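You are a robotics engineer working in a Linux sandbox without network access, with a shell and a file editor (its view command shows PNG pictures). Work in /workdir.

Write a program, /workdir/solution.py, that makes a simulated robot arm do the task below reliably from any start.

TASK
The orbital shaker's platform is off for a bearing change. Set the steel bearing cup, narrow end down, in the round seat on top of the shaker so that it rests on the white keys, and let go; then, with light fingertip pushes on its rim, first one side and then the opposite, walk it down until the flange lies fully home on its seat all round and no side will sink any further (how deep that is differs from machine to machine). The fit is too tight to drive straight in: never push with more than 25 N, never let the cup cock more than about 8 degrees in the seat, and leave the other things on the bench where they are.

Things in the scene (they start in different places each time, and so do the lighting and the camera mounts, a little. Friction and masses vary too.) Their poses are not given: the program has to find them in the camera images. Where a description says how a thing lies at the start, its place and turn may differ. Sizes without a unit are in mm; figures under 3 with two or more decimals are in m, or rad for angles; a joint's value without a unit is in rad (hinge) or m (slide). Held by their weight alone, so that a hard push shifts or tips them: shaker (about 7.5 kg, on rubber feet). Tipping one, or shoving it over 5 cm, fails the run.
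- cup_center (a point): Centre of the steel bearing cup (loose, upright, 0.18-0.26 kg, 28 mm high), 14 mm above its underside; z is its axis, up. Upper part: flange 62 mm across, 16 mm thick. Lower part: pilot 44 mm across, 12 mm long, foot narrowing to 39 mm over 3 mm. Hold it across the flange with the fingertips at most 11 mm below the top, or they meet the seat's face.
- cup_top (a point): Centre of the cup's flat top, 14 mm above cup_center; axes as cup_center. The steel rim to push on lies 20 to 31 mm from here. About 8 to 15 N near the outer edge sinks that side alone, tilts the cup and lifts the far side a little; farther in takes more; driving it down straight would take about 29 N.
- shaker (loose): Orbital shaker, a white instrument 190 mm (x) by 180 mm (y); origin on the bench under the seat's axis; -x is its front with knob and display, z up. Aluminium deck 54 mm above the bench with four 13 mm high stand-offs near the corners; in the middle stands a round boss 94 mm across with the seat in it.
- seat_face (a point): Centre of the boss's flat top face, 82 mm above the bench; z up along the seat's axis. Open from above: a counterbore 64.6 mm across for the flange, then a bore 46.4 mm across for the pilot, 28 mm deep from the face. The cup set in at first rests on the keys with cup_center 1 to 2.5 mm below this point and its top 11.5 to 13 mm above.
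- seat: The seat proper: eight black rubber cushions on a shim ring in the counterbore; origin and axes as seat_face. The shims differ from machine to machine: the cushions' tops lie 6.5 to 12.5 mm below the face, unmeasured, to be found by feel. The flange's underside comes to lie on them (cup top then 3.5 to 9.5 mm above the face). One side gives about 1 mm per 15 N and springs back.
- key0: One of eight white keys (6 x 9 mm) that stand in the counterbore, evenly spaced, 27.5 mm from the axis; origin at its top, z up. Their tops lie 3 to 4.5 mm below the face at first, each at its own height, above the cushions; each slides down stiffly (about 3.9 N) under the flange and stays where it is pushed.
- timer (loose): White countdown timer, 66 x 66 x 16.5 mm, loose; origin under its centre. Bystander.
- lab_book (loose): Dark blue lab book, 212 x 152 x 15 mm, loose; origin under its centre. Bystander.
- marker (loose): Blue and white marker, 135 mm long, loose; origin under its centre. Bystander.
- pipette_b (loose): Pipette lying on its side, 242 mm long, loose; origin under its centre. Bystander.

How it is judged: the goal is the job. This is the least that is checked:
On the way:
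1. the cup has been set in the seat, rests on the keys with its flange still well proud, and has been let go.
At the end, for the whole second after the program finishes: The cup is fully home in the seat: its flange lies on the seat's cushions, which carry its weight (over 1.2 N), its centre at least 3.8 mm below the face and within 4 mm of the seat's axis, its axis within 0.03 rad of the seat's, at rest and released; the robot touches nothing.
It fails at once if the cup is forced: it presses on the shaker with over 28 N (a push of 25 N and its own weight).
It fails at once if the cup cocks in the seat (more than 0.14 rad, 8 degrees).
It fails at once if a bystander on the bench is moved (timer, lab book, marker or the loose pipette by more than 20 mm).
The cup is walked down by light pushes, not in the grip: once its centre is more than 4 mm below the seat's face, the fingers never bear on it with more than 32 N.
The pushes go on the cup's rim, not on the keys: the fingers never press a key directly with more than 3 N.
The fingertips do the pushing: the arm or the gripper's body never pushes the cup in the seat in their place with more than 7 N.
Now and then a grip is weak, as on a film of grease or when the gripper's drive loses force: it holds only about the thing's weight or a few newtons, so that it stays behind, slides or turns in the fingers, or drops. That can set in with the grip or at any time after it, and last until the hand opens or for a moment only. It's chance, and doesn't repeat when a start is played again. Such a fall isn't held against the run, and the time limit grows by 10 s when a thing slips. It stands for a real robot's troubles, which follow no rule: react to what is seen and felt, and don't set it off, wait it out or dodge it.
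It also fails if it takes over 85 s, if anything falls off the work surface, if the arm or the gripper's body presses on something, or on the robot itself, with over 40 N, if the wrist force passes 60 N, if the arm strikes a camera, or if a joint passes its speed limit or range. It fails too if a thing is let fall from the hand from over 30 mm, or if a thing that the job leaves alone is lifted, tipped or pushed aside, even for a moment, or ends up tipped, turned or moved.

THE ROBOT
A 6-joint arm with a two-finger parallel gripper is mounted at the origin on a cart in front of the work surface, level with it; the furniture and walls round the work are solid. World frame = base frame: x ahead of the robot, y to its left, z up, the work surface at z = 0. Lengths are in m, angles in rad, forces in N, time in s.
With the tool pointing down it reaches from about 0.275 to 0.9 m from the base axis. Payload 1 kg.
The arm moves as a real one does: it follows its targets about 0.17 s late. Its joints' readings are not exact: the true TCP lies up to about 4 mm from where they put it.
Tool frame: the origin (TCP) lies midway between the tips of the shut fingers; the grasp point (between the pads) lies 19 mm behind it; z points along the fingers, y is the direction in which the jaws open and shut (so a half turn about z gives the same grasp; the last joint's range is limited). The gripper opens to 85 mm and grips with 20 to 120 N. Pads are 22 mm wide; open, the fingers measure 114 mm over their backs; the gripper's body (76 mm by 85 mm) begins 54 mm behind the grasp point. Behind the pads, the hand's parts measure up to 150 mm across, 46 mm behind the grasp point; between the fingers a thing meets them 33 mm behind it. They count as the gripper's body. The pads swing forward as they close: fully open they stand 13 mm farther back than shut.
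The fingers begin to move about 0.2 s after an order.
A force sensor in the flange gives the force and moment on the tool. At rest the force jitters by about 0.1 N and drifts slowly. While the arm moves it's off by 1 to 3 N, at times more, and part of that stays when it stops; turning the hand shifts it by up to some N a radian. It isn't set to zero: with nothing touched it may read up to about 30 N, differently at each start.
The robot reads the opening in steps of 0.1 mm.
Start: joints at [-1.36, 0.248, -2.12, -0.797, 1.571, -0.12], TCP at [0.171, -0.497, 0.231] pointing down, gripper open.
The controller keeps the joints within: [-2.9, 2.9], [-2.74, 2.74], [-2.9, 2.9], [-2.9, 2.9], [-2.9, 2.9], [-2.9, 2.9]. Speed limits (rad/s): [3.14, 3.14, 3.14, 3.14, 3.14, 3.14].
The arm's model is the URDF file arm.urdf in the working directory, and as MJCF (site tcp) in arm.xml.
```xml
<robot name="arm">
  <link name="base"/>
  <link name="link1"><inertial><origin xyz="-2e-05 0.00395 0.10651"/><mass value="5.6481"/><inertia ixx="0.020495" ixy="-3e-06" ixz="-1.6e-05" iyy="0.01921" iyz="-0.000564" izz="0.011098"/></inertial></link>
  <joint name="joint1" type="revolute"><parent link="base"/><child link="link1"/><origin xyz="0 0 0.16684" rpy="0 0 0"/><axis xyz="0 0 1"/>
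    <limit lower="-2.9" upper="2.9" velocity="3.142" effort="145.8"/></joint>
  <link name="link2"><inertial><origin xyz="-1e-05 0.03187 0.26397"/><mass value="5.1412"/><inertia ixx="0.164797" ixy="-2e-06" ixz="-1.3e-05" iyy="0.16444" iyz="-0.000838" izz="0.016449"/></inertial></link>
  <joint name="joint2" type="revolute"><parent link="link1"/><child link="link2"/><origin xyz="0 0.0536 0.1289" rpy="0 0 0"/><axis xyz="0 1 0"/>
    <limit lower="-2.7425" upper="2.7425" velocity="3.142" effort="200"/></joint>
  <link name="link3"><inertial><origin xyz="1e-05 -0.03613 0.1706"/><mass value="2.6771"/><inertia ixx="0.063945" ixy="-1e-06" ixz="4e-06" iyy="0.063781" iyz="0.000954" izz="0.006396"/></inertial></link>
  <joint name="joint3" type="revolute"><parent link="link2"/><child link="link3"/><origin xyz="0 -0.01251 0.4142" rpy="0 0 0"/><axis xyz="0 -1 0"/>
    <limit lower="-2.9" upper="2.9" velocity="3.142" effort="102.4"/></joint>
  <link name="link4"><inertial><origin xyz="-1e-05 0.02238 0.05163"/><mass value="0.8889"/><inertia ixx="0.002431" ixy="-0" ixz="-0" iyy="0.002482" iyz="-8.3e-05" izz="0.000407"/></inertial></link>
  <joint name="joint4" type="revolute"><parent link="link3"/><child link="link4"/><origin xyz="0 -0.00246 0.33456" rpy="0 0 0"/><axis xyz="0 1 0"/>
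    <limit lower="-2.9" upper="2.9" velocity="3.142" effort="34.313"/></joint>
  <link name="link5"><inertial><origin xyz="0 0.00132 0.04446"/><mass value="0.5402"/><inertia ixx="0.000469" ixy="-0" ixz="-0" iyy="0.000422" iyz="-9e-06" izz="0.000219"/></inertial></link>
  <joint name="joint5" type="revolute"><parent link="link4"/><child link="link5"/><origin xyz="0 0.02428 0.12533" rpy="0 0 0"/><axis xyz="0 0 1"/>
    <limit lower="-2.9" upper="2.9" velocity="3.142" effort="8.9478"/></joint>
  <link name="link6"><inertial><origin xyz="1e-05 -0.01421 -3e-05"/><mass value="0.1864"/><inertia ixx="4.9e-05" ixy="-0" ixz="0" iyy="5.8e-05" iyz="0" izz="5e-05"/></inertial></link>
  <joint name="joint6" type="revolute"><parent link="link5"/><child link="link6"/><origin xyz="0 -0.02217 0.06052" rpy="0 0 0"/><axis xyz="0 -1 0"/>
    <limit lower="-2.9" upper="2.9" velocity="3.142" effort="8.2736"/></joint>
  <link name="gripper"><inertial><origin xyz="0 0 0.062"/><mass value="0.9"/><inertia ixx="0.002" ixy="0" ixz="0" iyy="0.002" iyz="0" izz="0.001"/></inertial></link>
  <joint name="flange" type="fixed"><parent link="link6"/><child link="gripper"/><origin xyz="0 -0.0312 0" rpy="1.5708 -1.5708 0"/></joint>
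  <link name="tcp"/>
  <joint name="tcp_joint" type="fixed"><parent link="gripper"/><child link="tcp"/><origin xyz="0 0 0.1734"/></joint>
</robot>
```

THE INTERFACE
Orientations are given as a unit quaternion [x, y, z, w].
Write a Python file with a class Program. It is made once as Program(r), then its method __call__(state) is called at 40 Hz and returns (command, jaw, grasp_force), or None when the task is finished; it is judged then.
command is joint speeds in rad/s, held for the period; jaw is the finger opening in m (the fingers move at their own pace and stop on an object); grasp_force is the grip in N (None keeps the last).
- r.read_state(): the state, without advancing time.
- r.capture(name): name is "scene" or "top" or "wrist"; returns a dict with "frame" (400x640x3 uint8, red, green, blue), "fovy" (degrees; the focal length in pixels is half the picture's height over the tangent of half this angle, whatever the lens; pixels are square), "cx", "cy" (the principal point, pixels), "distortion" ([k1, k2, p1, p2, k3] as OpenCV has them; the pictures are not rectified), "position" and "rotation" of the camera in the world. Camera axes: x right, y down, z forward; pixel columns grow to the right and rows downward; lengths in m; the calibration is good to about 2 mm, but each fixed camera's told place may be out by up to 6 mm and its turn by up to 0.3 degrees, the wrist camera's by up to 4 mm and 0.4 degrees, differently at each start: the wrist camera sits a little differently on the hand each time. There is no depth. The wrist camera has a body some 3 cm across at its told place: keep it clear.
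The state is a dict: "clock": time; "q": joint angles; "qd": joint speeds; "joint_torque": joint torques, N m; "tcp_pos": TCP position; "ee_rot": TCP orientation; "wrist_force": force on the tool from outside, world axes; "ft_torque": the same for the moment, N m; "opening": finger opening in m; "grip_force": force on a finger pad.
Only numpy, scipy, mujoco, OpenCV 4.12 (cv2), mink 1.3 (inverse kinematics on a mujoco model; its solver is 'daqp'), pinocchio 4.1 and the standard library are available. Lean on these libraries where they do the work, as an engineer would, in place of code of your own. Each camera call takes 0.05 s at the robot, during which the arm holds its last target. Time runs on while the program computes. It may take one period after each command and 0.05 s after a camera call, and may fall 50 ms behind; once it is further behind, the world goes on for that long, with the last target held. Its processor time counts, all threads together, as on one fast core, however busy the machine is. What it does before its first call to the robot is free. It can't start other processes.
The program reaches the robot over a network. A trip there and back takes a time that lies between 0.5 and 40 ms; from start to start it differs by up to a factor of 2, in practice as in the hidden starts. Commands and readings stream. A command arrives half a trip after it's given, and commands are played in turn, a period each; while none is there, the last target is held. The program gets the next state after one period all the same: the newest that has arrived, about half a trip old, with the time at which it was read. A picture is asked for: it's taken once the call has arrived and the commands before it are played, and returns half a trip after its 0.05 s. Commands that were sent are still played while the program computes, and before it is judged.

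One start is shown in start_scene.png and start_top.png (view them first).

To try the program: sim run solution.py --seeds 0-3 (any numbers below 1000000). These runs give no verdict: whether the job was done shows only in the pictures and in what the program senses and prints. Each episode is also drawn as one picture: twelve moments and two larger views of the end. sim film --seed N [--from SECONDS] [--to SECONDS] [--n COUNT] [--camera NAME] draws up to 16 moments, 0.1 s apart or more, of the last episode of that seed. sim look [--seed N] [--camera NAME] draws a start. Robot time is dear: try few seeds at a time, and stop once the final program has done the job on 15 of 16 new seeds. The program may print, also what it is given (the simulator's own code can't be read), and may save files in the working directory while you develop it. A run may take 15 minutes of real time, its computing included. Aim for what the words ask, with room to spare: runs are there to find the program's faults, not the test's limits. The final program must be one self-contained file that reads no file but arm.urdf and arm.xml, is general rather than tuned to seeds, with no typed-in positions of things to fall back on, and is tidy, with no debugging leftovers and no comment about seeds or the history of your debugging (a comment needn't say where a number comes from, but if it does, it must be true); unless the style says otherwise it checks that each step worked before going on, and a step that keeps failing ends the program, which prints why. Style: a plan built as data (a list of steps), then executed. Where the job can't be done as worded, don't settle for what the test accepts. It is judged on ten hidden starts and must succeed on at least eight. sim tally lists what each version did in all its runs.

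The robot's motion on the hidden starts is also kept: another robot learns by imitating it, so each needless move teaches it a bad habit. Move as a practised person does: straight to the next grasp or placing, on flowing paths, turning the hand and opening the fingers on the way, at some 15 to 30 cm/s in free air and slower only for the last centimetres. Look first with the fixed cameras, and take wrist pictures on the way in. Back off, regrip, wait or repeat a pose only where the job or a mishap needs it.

View /workdir/start_scene.png

View /workdir/start_top.png

```bash
cd /workdir; ls -la; cat arm.xml; sim --help; sim run --help; sim look --help; sim film --help; nproc
```

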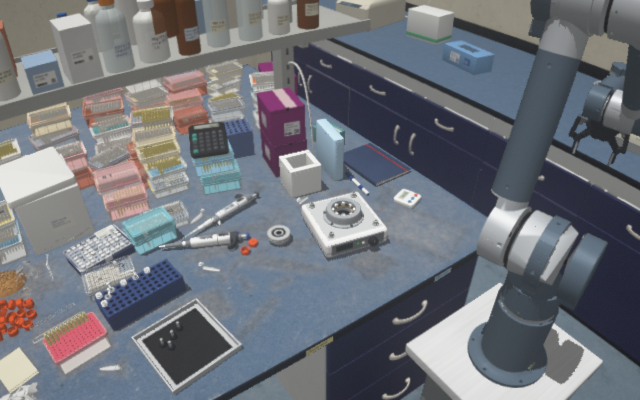

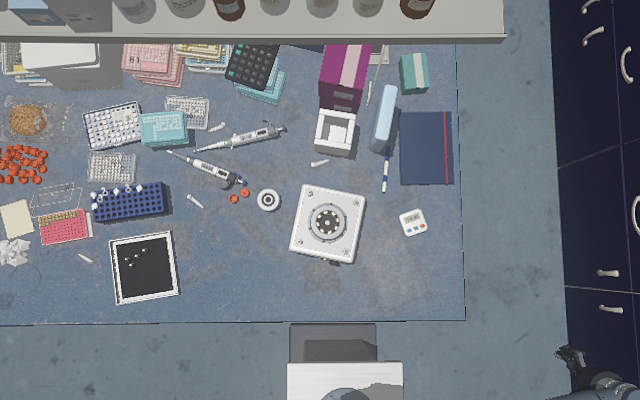

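```text
total 752
drwxr-xr-x  3 agent agent   4096 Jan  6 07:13 .
drwxr-xr-x 23 root  root    4096 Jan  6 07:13 ..
-rw-r--r--  1 agent agent   3038 Jan  1  1970 arm.urdf
-rw-r--r--  1 agent agent   2079 Jan  1  1970 arm.xml
drwxr-xr-x  2 agent agent   4096 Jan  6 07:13 pics
-rw-r--r--  1 agent agent 374682 Jan  1  1970 start_scene.png
-rw-r--r--  1 agent agent 370317 Jan  1  1970 start_top.png
<mujoco model="arm">
  <compiler angle="radian" eulerseq="XYZ"/>
  <worldbody>
    <body name="link1" pos="0 0 0.16684" euler="0 0 0">
      <joint name="joint1" axis="0 0 1" range="-2.9 2.9" armature="2.01"/>
      <inertial pos="-2e-05 0.00395 0.10651" mass="5.6481" fullinertia="0.020495 0.01921 0.011098 -3e-06 -1.6e-05 -0.000564"/>
      <body name="link2" pos="0 0.0536 0.1289" euler="0 0 0">
        <joint name="joint2" axis="0 1 0" range="-2.7425 2.7425" armature="3.22"/>
        <inertial pos="-1e-05 0.03187 0.26397" mass="5.1412" fullinertia="0.164797 0.16444 0.016449 -2e-06 -1.3e-05 -0.000838"/>
        <body name="link3" pos="0 -0.01251 0.4142" euler="0 0 0">
          <joint name="joint3" axis="0 -1 0" range="-2.9 2.9" armature="1.08"/>
          <inertial pos="1e-05 -0.03613 0.1706" mass="2.6771" fullinertia="0.063945 0.063781 0.006396 -1e-06 4e-06 0.000954"/>
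          <body name="link4" pos="0 -0.00246 0.33456" euler="0 0 0">
            <joint name="joint4" axis="0 1 0" range="-2.9 2.9" armature="0.202"/>
            <inertial pos="-1e-05 0.02238 0.05163" mass="0.8889" fullinertia="0.002431 0.002482 0.000407 -0 -0 -8.3e-05"/>
            <body name="link5" pos="0 0.02428 0.12533" euler="0 0 0">
              <joint name="joint5" axis="0 0 1" range="-2.9 2.9" armature="0.0332"/>
              <inertial pos="0 0.00132 0.04446" mass="0.5402" fullinertia="0.000469 0.000422 0.000219 -0 -0 -9e-06"/>
              <body name="link6" pos="0 -0.02217 0.06052" euler="0 0 0">
                <joint name="joint6" axis="0 -1 0" range="-2.9 2.9" armature="0.0186"/>
                <inertial pos="1e-05 -0.01421 -3e-05" mass="0.1864" fullinertia="4.9e-05 5.8e-05 5e-05 -0 0 0"/>
                <body name="gripper" pos="0 -0.0312 0" euler="1.5708 -1.5708 0">
                  <inertial pos="0 0 0.062" mass="0.9" diaginertia="0.002 0.002 0.001"/>
                  <site name="tcp" pos="0 0 0.1734"/>
                </body>
              </body>
            </body>
          </body>
        </body>
      </body>
    </body>
  </worldbody>
</mujoco>usage: sim [-h] {run,look,film,tally} ...

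positional arguments:
  {run,look,film,tally}

options:
  -h, --help            show this help message and exit
usage: sim run [-h] [--seeds SEEDS] [--film] program

positional arguments:
  program

options:
  -h, --help     show this help message and exit
  --seeds SEEDS
  --film
usage: sim look [-h] [--seed SEED] [--camera CAMERA]

options:
  -h, --help       show this help message and exit
  --seed SEED
  --camera CAMERA
usage: sim film [-h] [--seed SEED] [--from START] [--to STOP] [--n N]
                [--camera CAMERA]

options:
  -h, --help       show this help message and exit
  --seed SEED
  --from START
  --to STOP
  --n N
  --camera CAMERA
4
```

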